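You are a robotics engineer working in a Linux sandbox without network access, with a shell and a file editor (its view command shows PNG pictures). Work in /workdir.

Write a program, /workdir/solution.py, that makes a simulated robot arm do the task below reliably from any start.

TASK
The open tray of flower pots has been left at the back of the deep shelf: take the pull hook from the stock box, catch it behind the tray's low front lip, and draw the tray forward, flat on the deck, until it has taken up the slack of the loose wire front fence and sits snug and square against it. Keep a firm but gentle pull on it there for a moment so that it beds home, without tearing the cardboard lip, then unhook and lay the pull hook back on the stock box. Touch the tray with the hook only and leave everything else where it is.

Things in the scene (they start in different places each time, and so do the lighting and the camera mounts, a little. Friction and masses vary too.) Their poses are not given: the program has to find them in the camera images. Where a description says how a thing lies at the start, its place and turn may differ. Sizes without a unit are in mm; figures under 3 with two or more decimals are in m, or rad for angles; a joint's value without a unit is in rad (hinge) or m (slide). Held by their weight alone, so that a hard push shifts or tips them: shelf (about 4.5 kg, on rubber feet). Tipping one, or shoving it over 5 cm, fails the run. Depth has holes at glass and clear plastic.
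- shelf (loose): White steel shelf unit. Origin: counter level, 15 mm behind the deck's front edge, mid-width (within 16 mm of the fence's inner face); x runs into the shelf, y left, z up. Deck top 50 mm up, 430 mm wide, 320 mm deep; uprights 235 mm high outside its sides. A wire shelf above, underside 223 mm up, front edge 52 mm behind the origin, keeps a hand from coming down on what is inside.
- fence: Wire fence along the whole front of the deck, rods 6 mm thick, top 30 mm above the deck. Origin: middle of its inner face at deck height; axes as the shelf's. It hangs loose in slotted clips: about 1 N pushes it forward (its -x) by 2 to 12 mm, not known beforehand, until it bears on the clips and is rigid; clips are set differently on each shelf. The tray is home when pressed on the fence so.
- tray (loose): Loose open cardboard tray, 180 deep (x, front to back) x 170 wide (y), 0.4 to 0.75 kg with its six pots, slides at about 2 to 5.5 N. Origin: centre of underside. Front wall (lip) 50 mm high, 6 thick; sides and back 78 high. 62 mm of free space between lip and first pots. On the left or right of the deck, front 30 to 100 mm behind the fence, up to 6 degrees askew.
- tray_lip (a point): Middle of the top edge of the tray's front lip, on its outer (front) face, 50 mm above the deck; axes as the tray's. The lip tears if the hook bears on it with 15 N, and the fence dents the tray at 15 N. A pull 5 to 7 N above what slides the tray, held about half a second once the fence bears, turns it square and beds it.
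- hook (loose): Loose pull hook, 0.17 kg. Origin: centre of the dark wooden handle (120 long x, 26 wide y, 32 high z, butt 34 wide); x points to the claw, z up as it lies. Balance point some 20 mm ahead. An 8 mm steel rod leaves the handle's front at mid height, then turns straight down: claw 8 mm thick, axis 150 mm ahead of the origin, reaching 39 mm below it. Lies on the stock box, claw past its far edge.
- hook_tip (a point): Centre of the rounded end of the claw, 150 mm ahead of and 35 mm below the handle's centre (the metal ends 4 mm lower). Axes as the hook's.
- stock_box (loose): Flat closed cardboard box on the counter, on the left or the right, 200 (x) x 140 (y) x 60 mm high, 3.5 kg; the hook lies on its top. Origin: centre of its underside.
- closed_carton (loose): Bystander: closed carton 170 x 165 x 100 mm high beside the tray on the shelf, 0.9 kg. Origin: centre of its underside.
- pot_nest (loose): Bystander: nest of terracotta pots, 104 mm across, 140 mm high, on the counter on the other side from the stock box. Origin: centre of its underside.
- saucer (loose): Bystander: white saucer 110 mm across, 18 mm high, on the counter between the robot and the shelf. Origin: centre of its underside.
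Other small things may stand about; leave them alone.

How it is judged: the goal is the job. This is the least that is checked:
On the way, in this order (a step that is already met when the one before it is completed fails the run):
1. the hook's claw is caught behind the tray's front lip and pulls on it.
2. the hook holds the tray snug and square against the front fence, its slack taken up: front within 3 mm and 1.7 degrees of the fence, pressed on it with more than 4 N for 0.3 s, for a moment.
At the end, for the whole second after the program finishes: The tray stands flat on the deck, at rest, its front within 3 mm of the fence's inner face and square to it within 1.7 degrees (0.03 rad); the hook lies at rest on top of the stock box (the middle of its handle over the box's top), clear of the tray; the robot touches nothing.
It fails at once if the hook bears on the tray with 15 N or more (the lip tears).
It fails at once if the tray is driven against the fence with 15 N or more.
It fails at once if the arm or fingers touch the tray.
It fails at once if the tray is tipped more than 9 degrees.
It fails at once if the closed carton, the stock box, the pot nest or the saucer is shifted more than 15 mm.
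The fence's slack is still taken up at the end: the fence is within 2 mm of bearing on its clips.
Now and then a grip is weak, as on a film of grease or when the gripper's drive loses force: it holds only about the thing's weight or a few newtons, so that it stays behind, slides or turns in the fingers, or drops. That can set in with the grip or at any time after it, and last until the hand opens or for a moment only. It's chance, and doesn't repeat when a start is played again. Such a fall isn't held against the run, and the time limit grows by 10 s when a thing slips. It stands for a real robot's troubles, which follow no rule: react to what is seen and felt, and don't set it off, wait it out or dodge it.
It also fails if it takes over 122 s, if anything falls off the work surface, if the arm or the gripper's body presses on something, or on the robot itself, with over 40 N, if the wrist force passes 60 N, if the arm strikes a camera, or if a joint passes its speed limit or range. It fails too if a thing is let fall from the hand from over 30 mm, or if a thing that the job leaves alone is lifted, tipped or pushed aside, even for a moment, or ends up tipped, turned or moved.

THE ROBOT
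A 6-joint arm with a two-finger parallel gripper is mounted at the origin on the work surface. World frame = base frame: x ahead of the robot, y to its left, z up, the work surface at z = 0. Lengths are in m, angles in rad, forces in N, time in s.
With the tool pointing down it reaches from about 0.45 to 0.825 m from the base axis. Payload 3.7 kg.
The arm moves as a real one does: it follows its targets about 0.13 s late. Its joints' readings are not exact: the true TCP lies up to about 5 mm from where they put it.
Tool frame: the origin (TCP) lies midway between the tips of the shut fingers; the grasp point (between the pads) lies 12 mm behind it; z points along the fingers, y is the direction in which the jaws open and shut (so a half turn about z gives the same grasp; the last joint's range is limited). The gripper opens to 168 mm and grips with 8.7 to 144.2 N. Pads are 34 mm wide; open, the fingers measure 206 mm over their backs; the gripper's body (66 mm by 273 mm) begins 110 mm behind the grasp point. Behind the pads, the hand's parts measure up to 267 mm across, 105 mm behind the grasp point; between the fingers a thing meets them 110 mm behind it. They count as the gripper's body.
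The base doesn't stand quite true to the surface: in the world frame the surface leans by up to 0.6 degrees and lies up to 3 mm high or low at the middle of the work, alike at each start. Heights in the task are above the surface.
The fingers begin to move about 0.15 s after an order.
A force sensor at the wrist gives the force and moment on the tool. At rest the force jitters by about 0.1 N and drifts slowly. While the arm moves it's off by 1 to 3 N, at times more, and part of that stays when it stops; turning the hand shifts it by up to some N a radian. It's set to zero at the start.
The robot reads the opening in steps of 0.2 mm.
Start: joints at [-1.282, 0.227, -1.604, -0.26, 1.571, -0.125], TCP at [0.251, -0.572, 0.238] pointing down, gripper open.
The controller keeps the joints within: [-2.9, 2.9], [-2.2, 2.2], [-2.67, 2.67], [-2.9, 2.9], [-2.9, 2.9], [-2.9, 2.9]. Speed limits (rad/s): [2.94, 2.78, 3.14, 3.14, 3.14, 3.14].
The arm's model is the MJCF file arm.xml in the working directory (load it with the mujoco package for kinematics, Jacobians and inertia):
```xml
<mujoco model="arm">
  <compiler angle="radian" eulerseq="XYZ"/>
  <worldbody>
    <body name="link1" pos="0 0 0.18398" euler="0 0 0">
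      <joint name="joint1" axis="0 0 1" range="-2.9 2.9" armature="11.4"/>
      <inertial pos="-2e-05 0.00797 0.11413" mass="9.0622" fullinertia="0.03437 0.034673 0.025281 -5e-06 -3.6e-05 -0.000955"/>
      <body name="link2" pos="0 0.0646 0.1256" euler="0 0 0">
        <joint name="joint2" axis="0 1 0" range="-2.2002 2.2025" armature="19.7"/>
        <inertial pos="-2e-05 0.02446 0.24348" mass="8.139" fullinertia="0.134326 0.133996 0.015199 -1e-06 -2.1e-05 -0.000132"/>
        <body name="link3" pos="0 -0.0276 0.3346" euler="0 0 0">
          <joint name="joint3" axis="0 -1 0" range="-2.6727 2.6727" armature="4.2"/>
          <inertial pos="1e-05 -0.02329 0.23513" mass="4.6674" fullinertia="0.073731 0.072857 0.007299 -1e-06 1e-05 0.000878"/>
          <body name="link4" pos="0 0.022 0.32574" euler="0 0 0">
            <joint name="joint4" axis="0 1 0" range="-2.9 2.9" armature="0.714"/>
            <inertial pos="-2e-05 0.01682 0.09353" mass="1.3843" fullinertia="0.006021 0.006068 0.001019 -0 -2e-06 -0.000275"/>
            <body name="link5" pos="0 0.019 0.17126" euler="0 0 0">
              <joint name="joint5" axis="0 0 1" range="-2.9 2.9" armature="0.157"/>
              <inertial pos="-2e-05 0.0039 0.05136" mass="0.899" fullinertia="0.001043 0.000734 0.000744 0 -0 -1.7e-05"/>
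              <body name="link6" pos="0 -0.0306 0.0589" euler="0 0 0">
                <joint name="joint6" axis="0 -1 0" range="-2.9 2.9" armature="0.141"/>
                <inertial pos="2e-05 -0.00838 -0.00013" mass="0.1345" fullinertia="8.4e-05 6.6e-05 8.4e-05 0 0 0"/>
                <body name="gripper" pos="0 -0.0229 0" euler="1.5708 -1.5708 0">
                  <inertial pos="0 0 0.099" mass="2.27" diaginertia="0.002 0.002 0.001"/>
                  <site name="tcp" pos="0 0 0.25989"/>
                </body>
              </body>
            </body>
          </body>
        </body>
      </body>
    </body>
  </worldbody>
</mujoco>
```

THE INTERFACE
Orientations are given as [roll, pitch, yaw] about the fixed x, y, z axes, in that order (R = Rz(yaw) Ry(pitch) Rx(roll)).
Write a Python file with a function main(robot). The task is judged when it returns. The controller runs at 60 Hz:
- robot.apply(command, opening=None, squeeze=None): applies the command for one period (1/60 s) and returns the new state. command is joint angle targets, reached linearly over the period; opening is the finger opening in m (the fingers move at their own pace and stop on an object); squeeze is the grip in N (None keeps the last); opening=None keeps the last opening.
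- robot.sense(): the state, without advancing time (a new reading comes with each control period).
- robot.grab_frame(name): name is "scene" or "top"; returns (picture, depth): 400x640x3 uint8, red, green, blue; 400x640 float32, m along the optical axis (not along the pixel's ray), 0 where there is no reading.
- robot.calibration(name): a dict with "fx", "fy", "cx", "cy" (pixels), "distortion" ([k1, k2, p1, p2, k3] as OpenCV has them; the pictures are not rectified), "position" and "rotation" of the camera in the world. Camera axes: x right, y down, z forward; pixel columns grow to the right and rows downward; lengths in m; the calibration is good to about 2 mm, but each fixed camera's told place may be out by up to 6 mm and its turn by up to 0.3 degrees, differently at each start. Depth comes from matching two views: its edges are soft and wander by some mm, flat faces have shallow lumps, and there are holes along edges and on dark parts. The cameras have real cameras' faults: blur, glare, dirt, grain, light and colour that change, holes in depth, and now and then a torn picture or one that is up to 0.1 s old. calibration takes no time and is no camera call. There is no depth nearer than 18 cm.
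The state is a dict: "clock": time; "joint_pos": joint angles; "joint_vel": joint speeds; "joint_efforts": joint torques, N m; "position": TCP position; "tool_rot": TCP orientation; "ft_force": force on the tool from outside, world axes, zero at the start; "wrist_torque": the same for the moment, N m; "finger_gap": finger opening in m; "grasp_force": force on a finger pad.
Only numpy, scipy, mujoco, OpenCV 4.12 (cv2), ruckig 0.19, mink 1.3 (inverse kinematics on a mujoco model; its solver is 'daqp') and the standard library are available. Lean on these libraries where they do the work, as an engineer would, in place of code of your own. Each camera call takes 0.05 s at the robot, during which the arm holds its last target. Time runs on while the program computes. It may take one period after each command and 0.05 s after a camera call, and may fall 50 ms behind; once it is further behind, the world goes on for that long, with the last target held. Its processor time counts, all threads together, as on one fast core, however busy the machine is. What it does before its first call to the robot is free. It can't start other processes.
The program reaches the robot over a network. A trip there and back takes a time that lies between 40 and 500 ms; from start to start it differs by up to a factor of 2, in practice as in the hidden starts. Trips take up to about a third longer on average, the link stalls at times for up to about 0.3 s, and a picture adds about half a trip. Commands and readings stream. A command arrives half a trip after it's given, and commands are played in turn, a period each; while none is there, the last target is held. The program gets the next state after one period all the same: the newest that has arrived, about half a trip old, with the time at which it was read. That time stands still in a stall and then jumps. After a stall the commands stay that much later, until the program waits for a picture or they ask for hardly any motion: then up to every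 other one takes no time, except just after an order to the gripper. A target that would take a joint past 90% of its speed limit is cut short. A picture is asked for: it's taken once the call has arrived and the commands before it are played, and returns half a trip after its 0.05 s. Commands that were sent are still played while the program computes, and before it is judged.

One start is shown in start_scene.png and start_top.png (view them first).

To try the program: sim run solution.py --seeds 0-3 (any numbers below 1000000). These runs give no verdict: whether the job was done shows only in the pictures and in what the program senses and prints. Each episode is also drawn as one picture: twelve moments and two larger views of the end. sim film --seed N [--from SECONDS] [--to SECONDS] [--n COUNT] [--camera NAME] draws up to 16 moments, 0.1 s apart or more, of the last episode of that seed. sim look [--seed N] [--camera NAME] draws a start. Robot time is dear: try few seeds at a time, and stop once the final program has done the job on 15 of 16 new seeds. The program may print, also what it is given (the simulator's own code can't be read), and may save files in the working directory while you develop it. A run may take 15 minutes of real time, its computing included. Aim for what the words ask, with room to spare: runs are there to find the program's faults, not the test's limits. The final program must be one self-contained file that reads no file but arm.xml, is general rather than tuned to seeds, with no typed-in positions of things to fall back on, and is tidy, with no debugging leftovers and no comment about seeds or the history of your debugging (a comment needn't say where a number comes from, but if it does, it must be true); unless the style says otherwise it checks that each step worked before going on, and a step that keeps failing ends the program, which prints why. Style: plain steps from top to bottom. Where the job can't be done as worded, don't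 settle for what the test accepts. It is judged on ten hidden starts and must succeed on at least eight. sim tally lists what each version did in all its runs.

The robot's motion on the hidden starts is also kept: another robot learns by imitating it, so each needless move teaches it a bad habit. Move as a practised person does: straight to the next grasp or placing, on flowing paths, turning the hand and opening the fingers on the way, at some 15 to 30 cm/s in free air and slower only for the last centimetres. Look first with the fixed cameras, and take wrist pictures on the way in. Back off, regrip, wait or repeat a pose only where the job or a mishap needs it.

View /workdir/start_scene.png

View /workdir/start_top.png

```bash
cd /workdir; ls -la; sim --help; sim run --help; sim look --help; sim film --help; nproc; python -V
```

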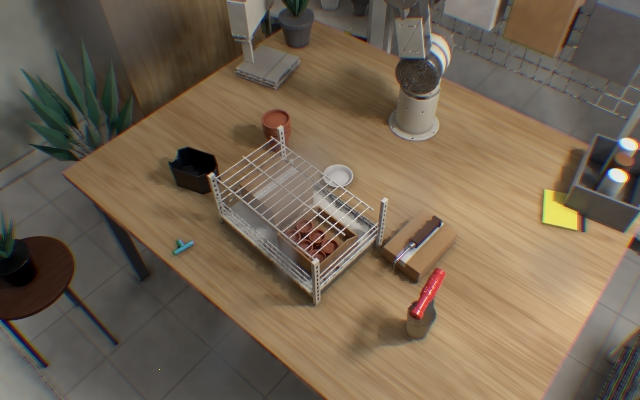

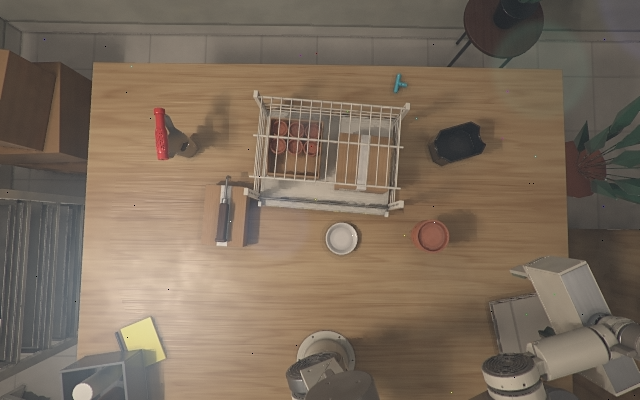

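```text
total 656
drwxr-xr-x  3 agent agent   4096 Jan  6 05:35 .
drwxr-xr-x 23 root  root    4096 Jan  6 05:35 ..
-rw-r--r--  1 agent agent   2089 Jan  1  1970 arm.xml
drwxr-xr-x  2 agent agent   4096 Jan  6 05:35 pics
-rw-r--r--  1 agent agent 350527 Jan  1  1970 start_scene.png
-rw-r--r--  1 agent agent 300819 Jan  1  1970 start_top.png
usage: sim [-h] {run,look,film,tally} ...

positional arguments:
  {run,look,film,tally}

options:
  -h, --help            show this help message and exit
usage: sim run [-h] [--seeds SEEDS] [--film] program

positional arguments:
  program

options:
  -h, --help     show this help message and exit
  --seeds SEEDS
  --film
usage: sim look [-h] [--seed SEED] [--camera CAMERA]

options:
  -h, --help       show this help message and exit
  --seed SEED
  --camera CAMERA
usage: sim film [-h] [--seed SEED] [--from START] [--to STOP] [--n N]
                [--camera CAMERA]

options:
  -h, --help       show this help message and exit
  --seed SEED
  --from START
  --to STOP
  --n N
  --camera CAMERA
4
Python 3.13.15
```

```bash
cd /workdir; mkdir -p data; cat > cap.py <<'E'
import numpy as np, pickle, time, os
def main(robot):
    d={'s0':robot.sense()}
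    for n in ('scene','top'):
        d[n+'_cal']=robot.calibration(n); d[n]=[]
    for i in range(4):
        for n in ('scene','top'):
            d[n].append(robot.grab_frame(n)); print(n, robot.sense()['clock'])
    tag='%.5f'%abs(d['top_cal']['position'][0]+d['scene_cal']['position'][1])
    pickle.dump(d,open('data/cap_%s.pkl'%tag,'wb'))
    print(tag, d['top_cal'], d['scene_cal'], d['s0'])
E
sim run cap.py --seeds 0-7; ls data pics
```

```text
seed 0: ran (4.98 s)
  peaks (forces smoothed over 0.04 s; joint_speed as a share of its limit): {'wrist_N': 0.04, 'joint_speed': 0.0}
  printed:
    scene 0.3333
    top 0.7917
    scene 1.25
    top 1.7
    scene 2.1667
    top 2.6333
    scene 3.0833
    top 3.55
    1.18189 {'fx': 359.50000000000006, 'fy': 359.11111111111114, 'cx': 327.5388888888889, 'cy': 200.0, 'distortion': array([-5.457e-02,  6.415e-02,  2.800e-04, -1.000e-05, -2.073e-02]), 'position': array([ 0.45846478, -0.0016484 ,  1.23954859]), 'rotation': array([-3.05237067, -0.00802302, -1.57815639])} {'fx': 513.8888888888889, 'fy': 513.8888888888889, 'cx': 319.5, 'cy': 199.5, 'distortion': array([0., 0., 0., 0., 0.]), 'position': array([1.35572108, 0.72342052, 1.39512626]), 'rotation': array([-2.45287348e+00, -1.80897799e-03,  2.29570504e+00])} {'clock': 0.0, 'joint_pos': array([-1.28210704,  0.22723227, -1.60422323, -0.25952797,  1.5708014 ,
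           -0.12511599]), 'joint_vel': array([ 0.00179443, -0.00087051, -0.00335179, -0.0010956 , -0.00306428,
           -0.0002616 ]), 'joint_efforts': array([ 7.46017226e-02, -4.50877938e+01,  3.69536188e+01, -8.76687161e+00,
           -1.45957292e-02,  6.40841937e-03]), 'position': array([ 0.25126281, -0.57206083,  0.23797959]), 'tool_rot': array([-3.14144646e+00,  1.12173386e-03, -1.15699098e+00]), 'ft_force': array([0., 0., 0.]), 'wrist_torque': array([-6.60103402e-05, -9.28786576e-04,  5.61832659e-04]), 'grasp_force': 0.0, 'finger_gap': 0.16789600000000002}
seed 1: ran (5.25 s)
  peaks (forces smoothed over 0.04 s; joint_speed as a share of its limit): {'wrist_N': 0.04, 'joint_speed': 0.0}
  printed:
    scene 0.35
    top 0.8333
    scene 1.3333
    top 1.8333
    scene 2.3167
    top 2.8167
    scene 3.3083
    top 3.8
    1.13955 {'fx': 359.50000000000006, 'fy': 359.11111111111114, 'cx': 327.5388888888889, 'cy': 200.0, 'distortion': array([-5.457e-02,  6.415e-02,  2.800e-04, -1.000e-05, -2.073e-02]), 'position': array([0.440022  , 0.0087361 , 1.26115738]), 'rotation': array([-3.0437849 , -0.00440283, -1.59124938])} {'fx': 513.8888888888889, 'fy': 513.8888888888889, 'cx': 319.5, 'cy': 199.5, 'distortion': array([0., 0., 0., 0., 0.]), 'position': array([1.3590042 , 0.69952871, 1.35846083]), 'rotation': array([-2.44983041e+00,  1.04180271e-03,  2.27491731e+00])} {'clock': 0.0, 'joint_pos': array([-1.2820995 ,  0.22723919, -1.60423375, -0.25953548,  1.57080353,
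           -0.12509604]), 'joint_vel': array([-0.00051543,  0.00075778, -0.00285914,  0.00015556,  0.00336335,
            0.00265291]), 'joint_efforts': array([ 7.81382358e-02, -4.51091791e+01,  3.69616903e+01, -8.76444970e+00,
            3.42555490e-03,  1.50719095e-02]), 'position': array([ 0.2512671 , -0.57205652,  0.2379713 ]), 'tool_rot': array([-3.14144313e+00,  1.13131546e-03, -1.15700338e+00]), 'ft_force': array([0., 0., 0.]), 'wrist_torque': array([0.01076516, 0.00717636, 0.00405643]), 'grasp_force': 0.0, 'finger_gap': 0.16789600000000002}
seed 2: ran (4.08 s)
  peaks (forces smoothed over 0.04 s; joint_speed as a share of its limit): {'wrist_N': 0.04, 'joint_speed': 0.0}
  printed:
    scene 0.25
    top 0.6
    scene 0.9417
    top 1.2917
    scene 1.6333
    top 1.9833
    scene 2.3333
    top 2.6833
    1.18215 {'fx': 359.50000000000006, 'fy': 359.11111111111114, 'cx': 327.5388888888889, 'cy': 200.0, 'distortion': array([-5.457e-02,  6.415e-02,  2.800e-04, -1.000e-05, -2.073e-02]), 'position': array([0.45127365, 0.02525187, 1.26796187]), 'rotation': array([-3.04848823, -0.03179876, -1.55870639])} {'fx': 513.8888888888889, 'fy': 513.8888888888889, 'cx': 319.5, 'cy': 199.5, 'distortion': array([0., 0., 0., 0., 0.]), 'position': array([1.37446427, 0.73087308, 1.37997054]), 'rotation': array([-2.44315392,  0.02114485,  2.28193136])} {'clock': 0.0, 'joint_pos': array([-1.28208935,  0.22723944, -1.6042289 , -0.25952868,  1.57079532,
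           -0.12508999]), 'joint_vel': array([-0.00093198, -0.00132771,  0.00211735,  0.00149975,  0.00174485,
           -0.00271771]), 'joint_efforts': array([ 7.46603086e-02, -4.51235545e+01,  3.69529815e+01, -8.76719672e+00,
           -1.31159400e-02, -1.18623302e-02]), 'position': array([ 0.25127038, -0.57205448,  0.23797222]), 'tool_rot': array([-3.14145100e+00,  1.13453401e-03, -1.15699928e+00]), 'ft_force': array([0., 0., 0.]), 'wrist_torque': array([-0.00016526,  0.00156394,  0.00117936]), 'grasp_force': 0.0, 'finger_gap': 0.16789600000000002}
seed 3: ran (3.91 s)
  peaks (forces smoothed over 0.04 s; joint_speed as a share of its limit): {'wrist_N': 0.04, 'joint_speed': 0.0}
  printed:
    scene 0.2333
    top 0.5583
    scene 0.8833
    top 1.2083
    scene 1.5417
    top 1.8667
    scene 2.1917
    top 2.5167
    1.17942 {'fx': 359.50000000000006, 'fy': 359.11111111111114, 'cx': 327.5388888888889, 'cy': 200.0, 'distortion': array([-5.457e-02,  6.415e-02,  2.800e-04, -1.000e-05, -2.073e-02]), 'position': array([0.46535762, 0.00924556, 1.26677783]), 'rotation': array([-3.07721907e+00,  2.40271586e-03, -1.54738874e+00])} {'fx': 513.8888888888889, 'fy': 513.8888888888889, 'cx': 319.5, 'cy': 199.5, 'distortion': array([0., 0., 0., 0., 0.]), 'position': array([1.37428177, 0.71405887, 1.38226763]), 'rotation': array([-2.4484207 ,  0.01201471,  2.28600189])} {'clock': 0.0, 'joint_pos': array([-1.28209666,  0.22723809, -1.60423643, -0.25952953,  1.57081368,
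           -0.12510001]), 'joint_vel': array([-0.00148206,  0.00183789,  0.00035878,  0.00216466, -0.00093898,
           -0.0019333 ]), 'joint_efforts': array([ 6.10108069e-02, -4.51477066e+01,  3.69493074e+01, -8.74890041e+00,
           -5.42022947e-03, -2.45361441e-03]), 'position': array([ 0.25127096, -0.57205216,  0.23796916]), 'tool_rot': array([-3.14143212e+00,  1.13751923e-03, -1.15699657e+00]), 'ft_force': array([0., 0., 0.]), 'wrist_torque': array([-0.00847482,  0.00132739,  0.00646057]), 'grasp_force': 0.0, 'finger_gap': 0.16789600000000002}
seed 4: ran (3.7 s)
  peaks (forces smoothed over 0.04 s; joint_speed as a share of its limit): {'wrist_N': 0.04, 'joint_speed': 0.0}
  printed:
    scene 0.2167
    top 0.525
    scene 0.8167
    top 1.1167
    scene 1.4167
    top 1.7167
    scene 2.0167
    top 2.3167
    1.18162 {'fx': 359.50000000000006, 'fy': 359.11111111111114, 'cx': 327.5388888888889, 'cy': 200.0, 'distortion': array([-5.457e-02,  6.415e-02,  2.800e-04, -1.000e-05, -2.073e-02]), 'position': array([ 0.44256767, -0.00358454,  1.26230745]), 'rotation': array([-3.0383135 ,  0.01067976, -1.55747104])} {'fx': 513.8888888888889, 'fy': 513.8888888888889, 'cx': 319.5, 'cy': 199.5, 'distortion': array([0., 0., 0., 0., 0.]), 'position': array([1.37095058, 0.73905001, 1.38218732]), 'rotation': array([-2.43359114,  0.0110762 ,  2.26939562])} {'clock': 0.0, 'joint_pos': array([-1.28209772,  0.2272395 , -1.60423103, -0.25952349,  1.5708051 ,
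           -0.12510053]), 'joint_vel': array([-0.00024096,  0.00095993, -0.00095686, -0.0011964 , -0.00182081,
            0.00053295]), 'joint_efforts': array([ 7.18162010e-02, -4.51362080e+01,  3.69492344e+01, -8.76072947e+00,
           -2.77006548e-02, -9.03917782e-03]), 'position': array([ 0.25126782, -0.57205334,  0.23796983]), 'tool_rot': array([-3.14144037e+00,  1.14063381e-03, -1.15699711e+00]), 'ft_force': array([0., 0., 0.]), 'wrist_torque': array([ 0.00150337, -0.00281179,  0.01315782]), 'grasp_force': 0.0, 'finger_gap': 0.16789600000000002}
seed 5: ran (3.8 s)
  peaks (forces smoothed over 0.04 s; joint_speed as a share of its limit): {'wrist_N': 0.04, 'joint_speed': 0.0}
  printed:
    scene 0.2333
    top 0.5417
    scene 0.8583
    top 1.175
    scene 1.4833
    top 1.8
    scene 2.1083
    top 2.4167
    1.16224 {'fx': 359.50000000000006, 'fy': 359.11111111111114, 'cx': 327.5388888888889, 'cy': 200.0, 'distortion': array([-5.457e-02,  6.415e-02,  2.800e-04, -1.000e-05, -2.073e-02]), 'position': array([0.4518143 , 0.01991865, 1.25087275]), 'rotation': array([-3.05765099, -0.02291898, -1.58697062])} {'fx': 513.8888888888889, 'fy': 513.8888888888889, 'cx': 319.5, 'cy': 199.5, 'distortion': array([0., 0., 0., 0., 0.]), 'position': array([1.36218878, 0.71042152, 1.38260069]), 'rotation': array([-2.44734919, -0.00838944,  2.31899519])} {'clock': 0.0, 'joint_pos': array([-1.2820961 ,  0.22723151, -1.60423299, -0.25954103,  1.57080653,
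           -0.12511   ]), 'joint_vel': array([ 0.00103175,  0.00369419, -0.00163524, -0.00268671,  0.00075035,
           -0.00031412]), 'joint_efforts': array([ 7.34293266e-02, -4.51660977e+01,  3.69328997e+01, -8.75321283e+00,
           -3.20777180e-02,  7.47761797e-03]), 'position': array([ 0.25127069, -0.57205788,  0.23797775]), 'tool_rot': array([-3.14144188e+00,  1.11705445e-03, -1.15698601e+00]), 'ft_force': array([0., 0., 0.]), 'wrist_torque': array([-0.01266297, -0.00445371, -0.00108033]), 'grasp_force': 0.0, 'finger_gap': 0.16789600000000002}
seed 6: ran (4.26 s)
  peaks (forces smoothed over 0.04 s; joint_speed as a share of its limit): {'wrist_N': 0.04, 'joint_speed': 0.0}
  printed:
    scene 0.2583
    top 0.6333
    scene 1.0083
    top 1.3667
    scene 1.7417
    top 2.1167
    scene 2.475
    top 2.85
    1.19453 {'fx': 359.50000000000006, 'fy': 359.11111111111114, 'cx': 327.5388888888889, 'cy': 200.0, 'distortion': array([-5.457e-02,  6.415e-02,  2.800e-04, -1.000e-05, -2.073e-02]), 'position': array([ 0.47868315, -0.00601808,  1.25342774]), 'rotation': array([-3.06872973, -0.00652289, -1.56031476])} {'fx': 513.8888888888889, 'fy': 513.8888888888889, 'cx': 319.5, 'cy': 199.5, 'distortion': array([0., 0., 0., 0., 0.]), 'position': array([1.35767951, 0.71584978, 1.38818626]), 'rotation': array([-2.45724201,  0.00440104,  2.28511028])} {'clock': 0.0, 'joint_pos': array([-1.28210772,  0.22723027, -1.60423326, -0.25953277,  1.57079281,
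           -0.12509129]), 'joint_vel': array([-0.00168162,  0.00304883,  0.0002393 , -0.00146014, -0.00134922,
            0.00078215]), 'joint_efforts': array([ 6.67450299e-02, -4.51379292e+01,  3.69519024e+01, -8.74544654e+00,
            2.49170174e-03,  7.17750750e-03]), 'position': array([ 0.25125918, -0.57205952,  0.23797647]), 'tool_rot': array([-3.14145460e+00,  1.12601070e-03, -1.15701635e+00]), 'ft_force': array([0., 0., 0.]), 'wrist_torque': array([ 0.00156624, -0.00847426,  0.00584331]), 'grasp_force': 0.0, 'finger_gap': 0.16789600000000002}
seed 7: ran (4.5 s)
  peaks (forces smoothed over 0.04 s; joint_speed as a share of its limit): {'wrist_N': 0.04, 'joint_speed': 0.0}
  printed:
    scene 0.2833
    top 0.6833
    scene 1.0833
    top 1.4833
    scene 1.8833
    top 2.2833
    scene 2.6833
    top 3.0833
    1.14690 {'fx': 359.50000000000006, 'fy': 359.11111111111114, 'cx': 327.5388888888889, 'cy': 200.0, 'distortion': array([-5.457e-02,  6.415e-02,  2.800e-04, -1.000e-05, -2.073e-02]), 'position': array([ 4.39155344e-01, -2.22874969e-04,  1.24396825e+00]), 'rotation': array([-3.03905509,  0.00795741, -1.5418838 ])} {'fx': 513.8888888888889, 'fy': 513.8888888888889, 'cx': 319.5, 'cy': 199.5, 'distortion': array([0., 0., 0., 0., 0.]), 'position': array([1.34813145, 0.70774098, 1.35732297]), 'rotation': array([-2.44416405,  0.02168942,  2.2769771 ])} {'clock': 0.0, 'joint_pos': array([-1.28210496,  0.22723976, -1.60423487, -0.25954393,  1.57080516,
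           -0.12510756]), 'joint_vel': array([-0.00120787,  0.00029514,  0.00016972,  0.0005954 ,  0.00249059,
           -0.0021924 ]), 'joint_efforts': array([ 7.13927382e-02, -4.51195423e+01,  3.69386840e+01, -8.72989371e+00,
           -2.56120071e-02, -2.27946754e-02]), 'position': array([ 0.25126509, -0.57205982,  0.23797228]), 'tool_rot': array([-3.14144234e+00,  1.12440640e-03, -1.15699732e+00]), 'ft_force': array([0., 0., 0.]), 'wrist_torque': array([ 0.00998628, -0.00348079, -0.00922037]), 'grasp_force': 0.0, 'finger_gap': 0.16789600000000002}
8 run
data:
cap_1.13955.pkl
cap_1.14690.pkl
cap_1.16224.pkl
cap_1.17942.pkl
cap_1.18162.pkl
cap_1.18189.pkl
cap_1.18215.pkl
cap_1.19453.pkl

pics:
```

```bash
cd /workdir/data; i=0; for t in 1.18189 1.13955 1.18215 1.17942 1.18162 1.16224 1.19453 1.14690; do mv cap_$t.pkl s$i.pkl; i=$((i+1)); done; cd ..
cat > lib.py <<'E'
import numpy as np, cv2, pickle
from scipy.spatial.transform import Rotation as Rot
def load(i): return pickle.load(open(f'data/s{i}.pkl','rb'))
def K(c): return np.array([[c['fx'],0,c['cx']],[0,c['fy'],c['cy']],[0,0,1]])
def RR(c): return Rot.from_euler('xyz',c['rotation']).as_matrix()
def cloud(c,D):
    u,v=np.meshgrid(np.arange(640.),np.arange(400.))
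    n=cv2.undistortPoints(np.stack([u,v],-1).reshape(-1,1,2),K(c),c['distortion']).reshape(400,640,2)
    r=np.dstack([n,np.ones((400,640))])@RR(c).T
    D=np.where(D>0,D,np.nan)
    return r*D[...,None]+c['position']
def proj(c,P):
    P=np.asarray(P,float); Q=(P.reshape(-1,3)-c['position'])@RR(c)
    return cv2.projectPoints(Q,np.zeros(3),np.zeros(3),K(c),c['distortion'])[0].reshape(P.shape[:-1]+(2,))
E
cat > v1.py <<'E'
from lib import *
for n,box in (('top',(170,60,490,280)),('scene',(170,100,490,320))):
    ims=[]
    for i in range(8):
        d=load(i); x0,y0,x1,y1=box
        ims.append(cv2.resize(d[n][0][0][y0:y1,x0:x1,::-1],None,fx=2,fy=2,interpolation=cv2.INTER_CUBIC))
    ims.append(ims[0]*0)
    cv2.imwrite(f'pics/all_{n}.png',np.vstack([np.hstack(ims[k:k+3]) for k in (0,3,6)]))
E
python v1.py; python -c "import matplotlib"
```

View /workdir/pics/all_top.png

View /workdir/pics/all_scene.png

```text
Traceback (most recent call last):
  File "<string>", line 1, in <module>
    import matplotlib
ModuleNotFoundError: No module named 'matplotlib'
```

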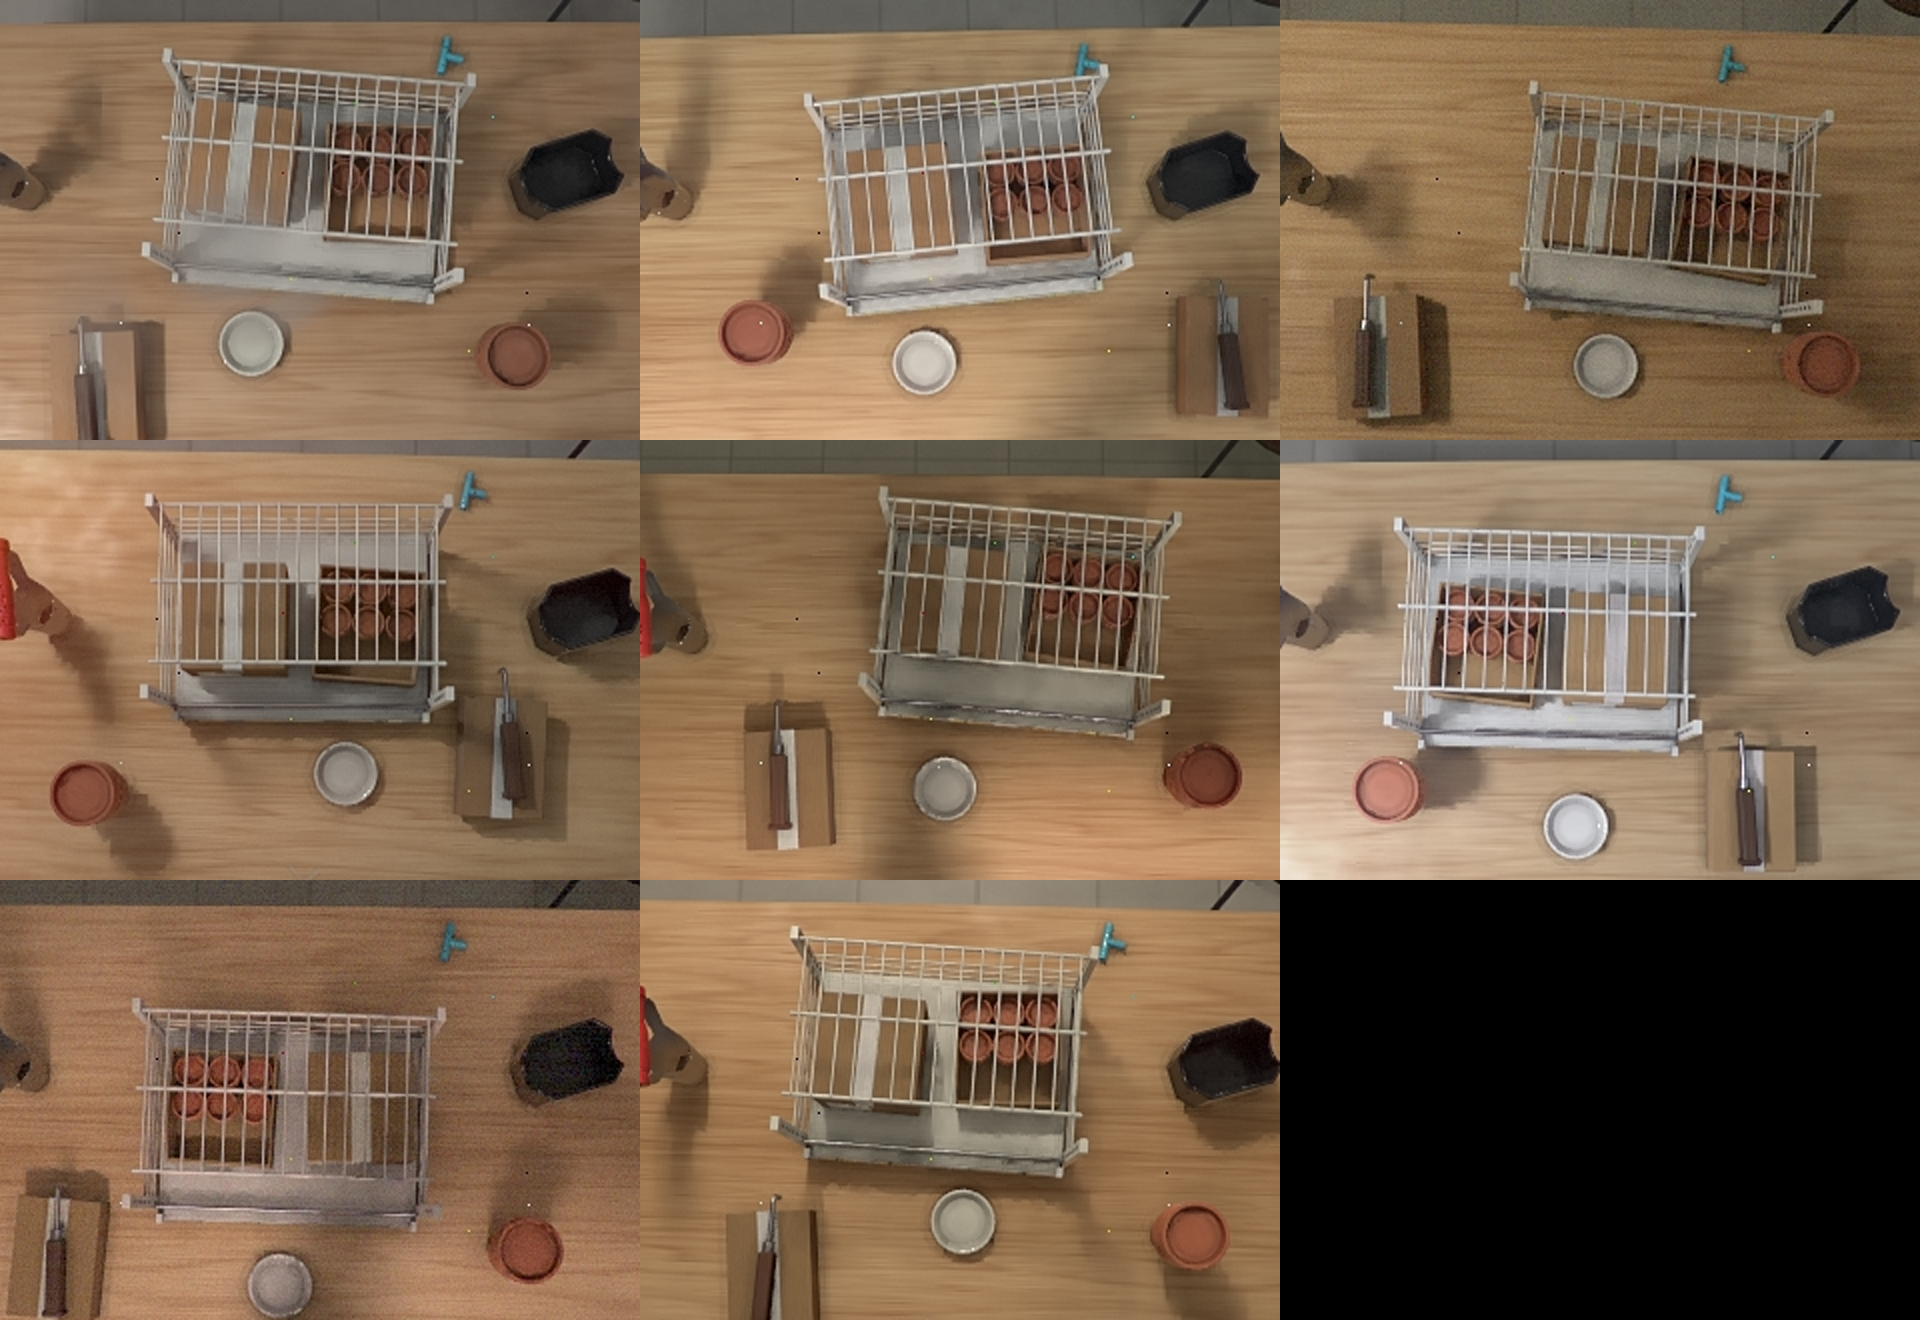

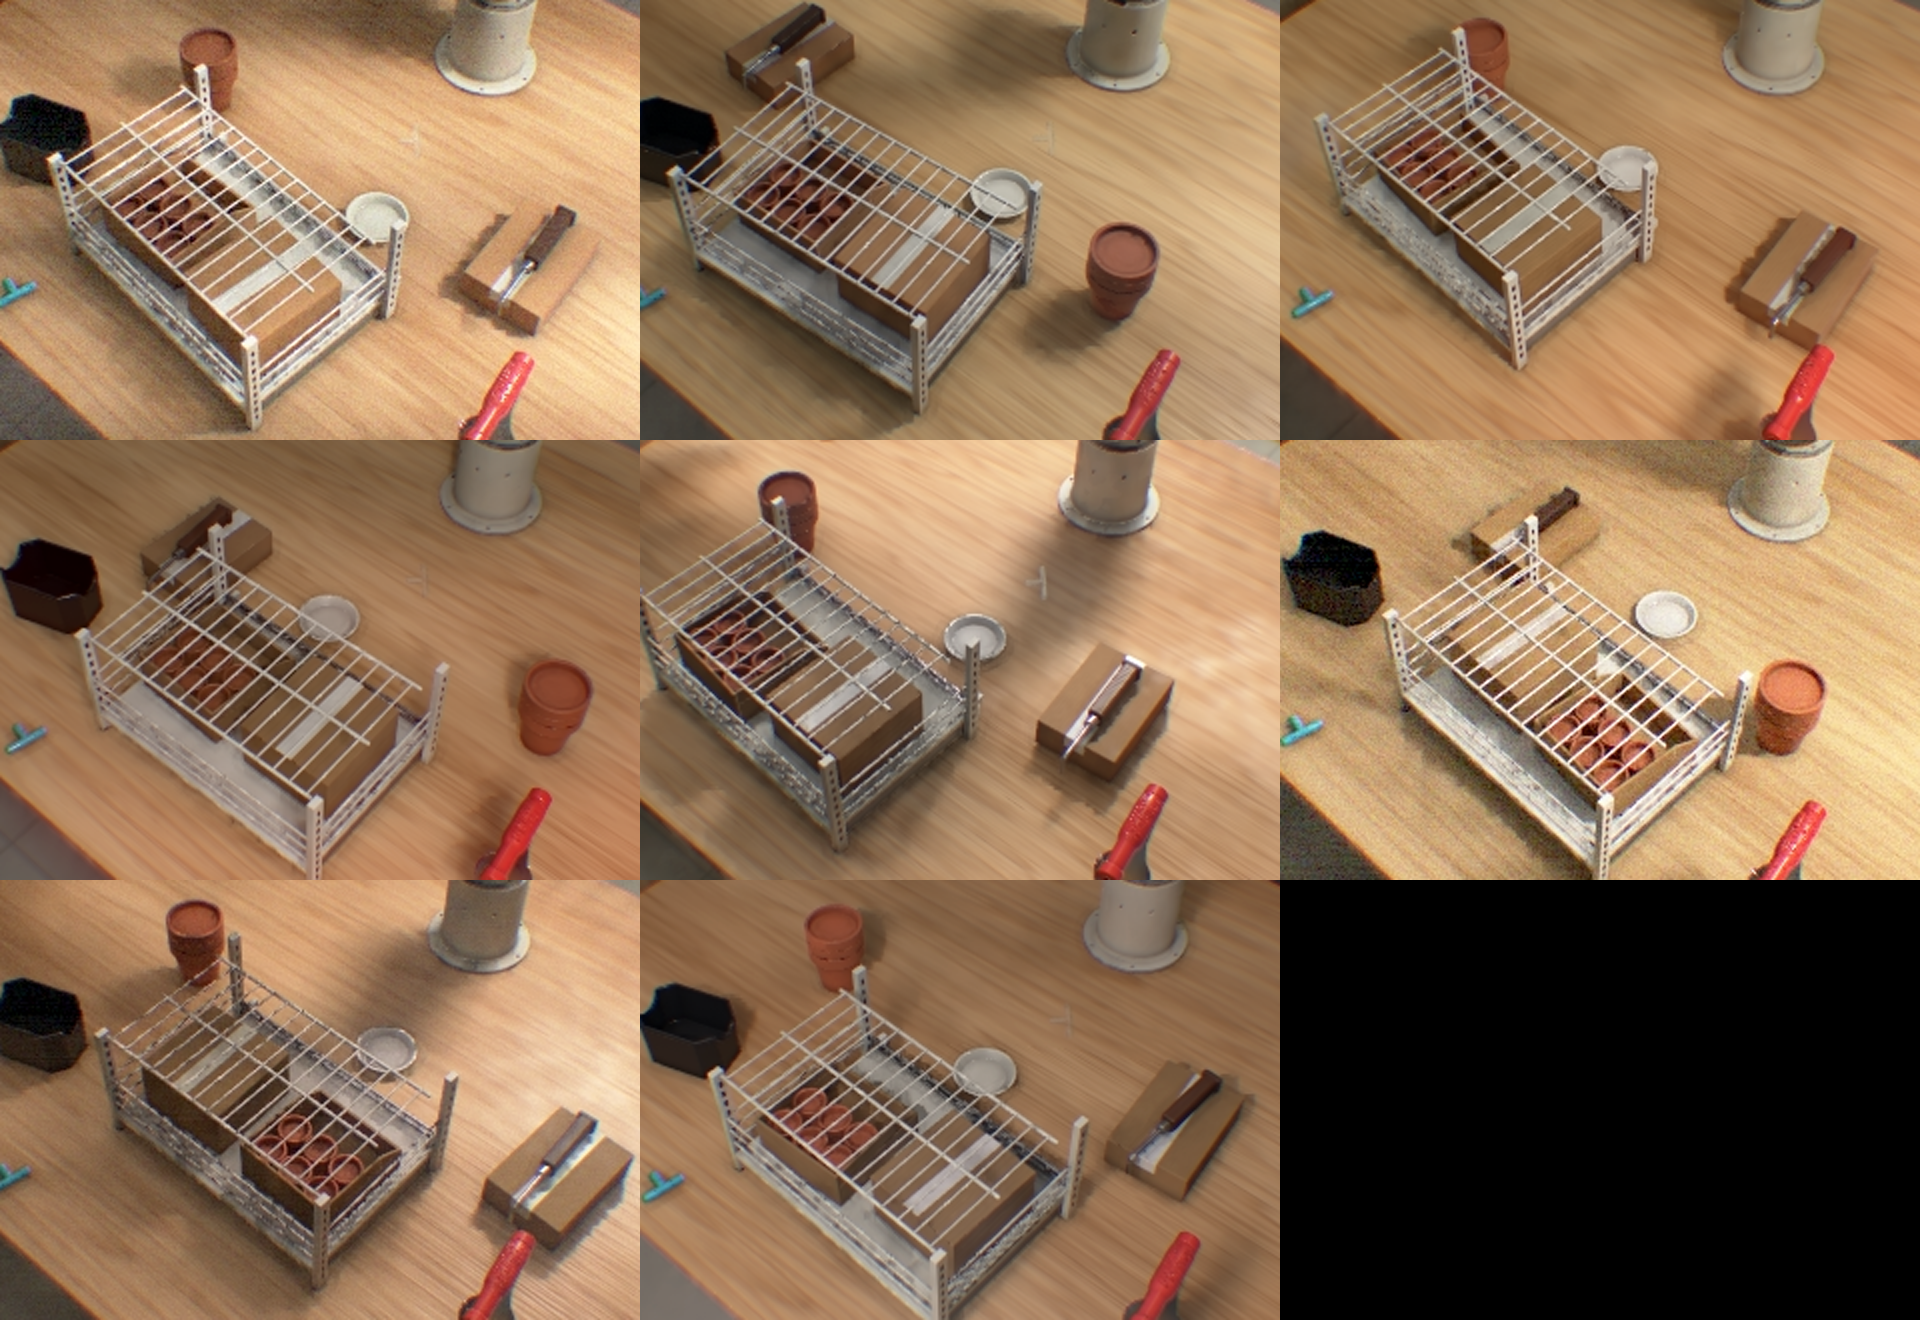

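```bash
cd /workdir; ls data; cat > v2.py <<'E'
from lib import *
rows=[]
for i in (0,4,5):
    d=load(i); r=[]
    for n,box in (('top',(170,60,490,290)),('scene',(170,100,490,330))):
        x0,y0,x1,y1=box
        P=cloud(d[n+'_cal'],d[n][0][1]); z=P[...,2]
        im=cv2.applyColorMap(np.clip(np.nan_to_num(z+0.01)/0.25*255,0,255).astype(np.uint8),cv2.COLORMAP_TURBO); im[np.isnan(z)]=0
        r.append(cv2.resize(im[y0:y1,x0:x1],None,fx=3,fy=3,interpolation=cv2.INTER_NEAREST))
        Ds=np.array([f[1] for f in d[n]]); ok=(Ds>0).all(0)&(abs(z)<0.02)
        A=np.c_[P[ok][:,:2],np.ones(ok.sum())]; w=np.linalg.lstsq(A,z[ok],rcond=None)[0]
        print(i,n,'temporal',np.median(Ds.std(0,ddof=1)[ok]),'plane',w,'z mid',w@[.6,0,1],'res',np.std(z[ok]-A@w))
    rows.append(np.hstack(r))
cv2.imwrite('pics/d.png',np.vstack(rows))
E
python v2.py
```

View /workdir/pics/d.png

```text
s0.pkl
s1.pkl
s2.pkl
s3.pkl
s4.pkl
s5.pkl
s6.pkl
s7.pkl
0 top temporal 0.0022721763 plane [ 0.00070427 -0.00480127  0.00421293] z mid 0.004635485581361106 res 0.0036832667562262584
0 scene temporal 0.0040352913 plane [-0.0016549  -0.00052522  0.0091314 ] z mid 0.008138460464835174 res 0.0048196229817407165
4 top temporal 0.0023650555 plane [ 0.00075488 -0.00378563 -0.00611526] z mid -0.005662333431842243 res 0.003973192085779234
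4 scene temporal 0.0040080426 plane [-0.00139712 -0.00362602  0.00869102] z mid 0.007852749245235295 res 0.0051329160993581376
5 top temporal 0.0023296974 plane [ 0.00034972 -0.00507823 -0.00214316] z mid -0.0019333353764741182 res 0.003904659640813788
5 scene temporal 0.0039998693 plane [-0.00048561 -0.00598716  0.00667837] z mid 0.006387001679803118 res 0.00539255416491528
```

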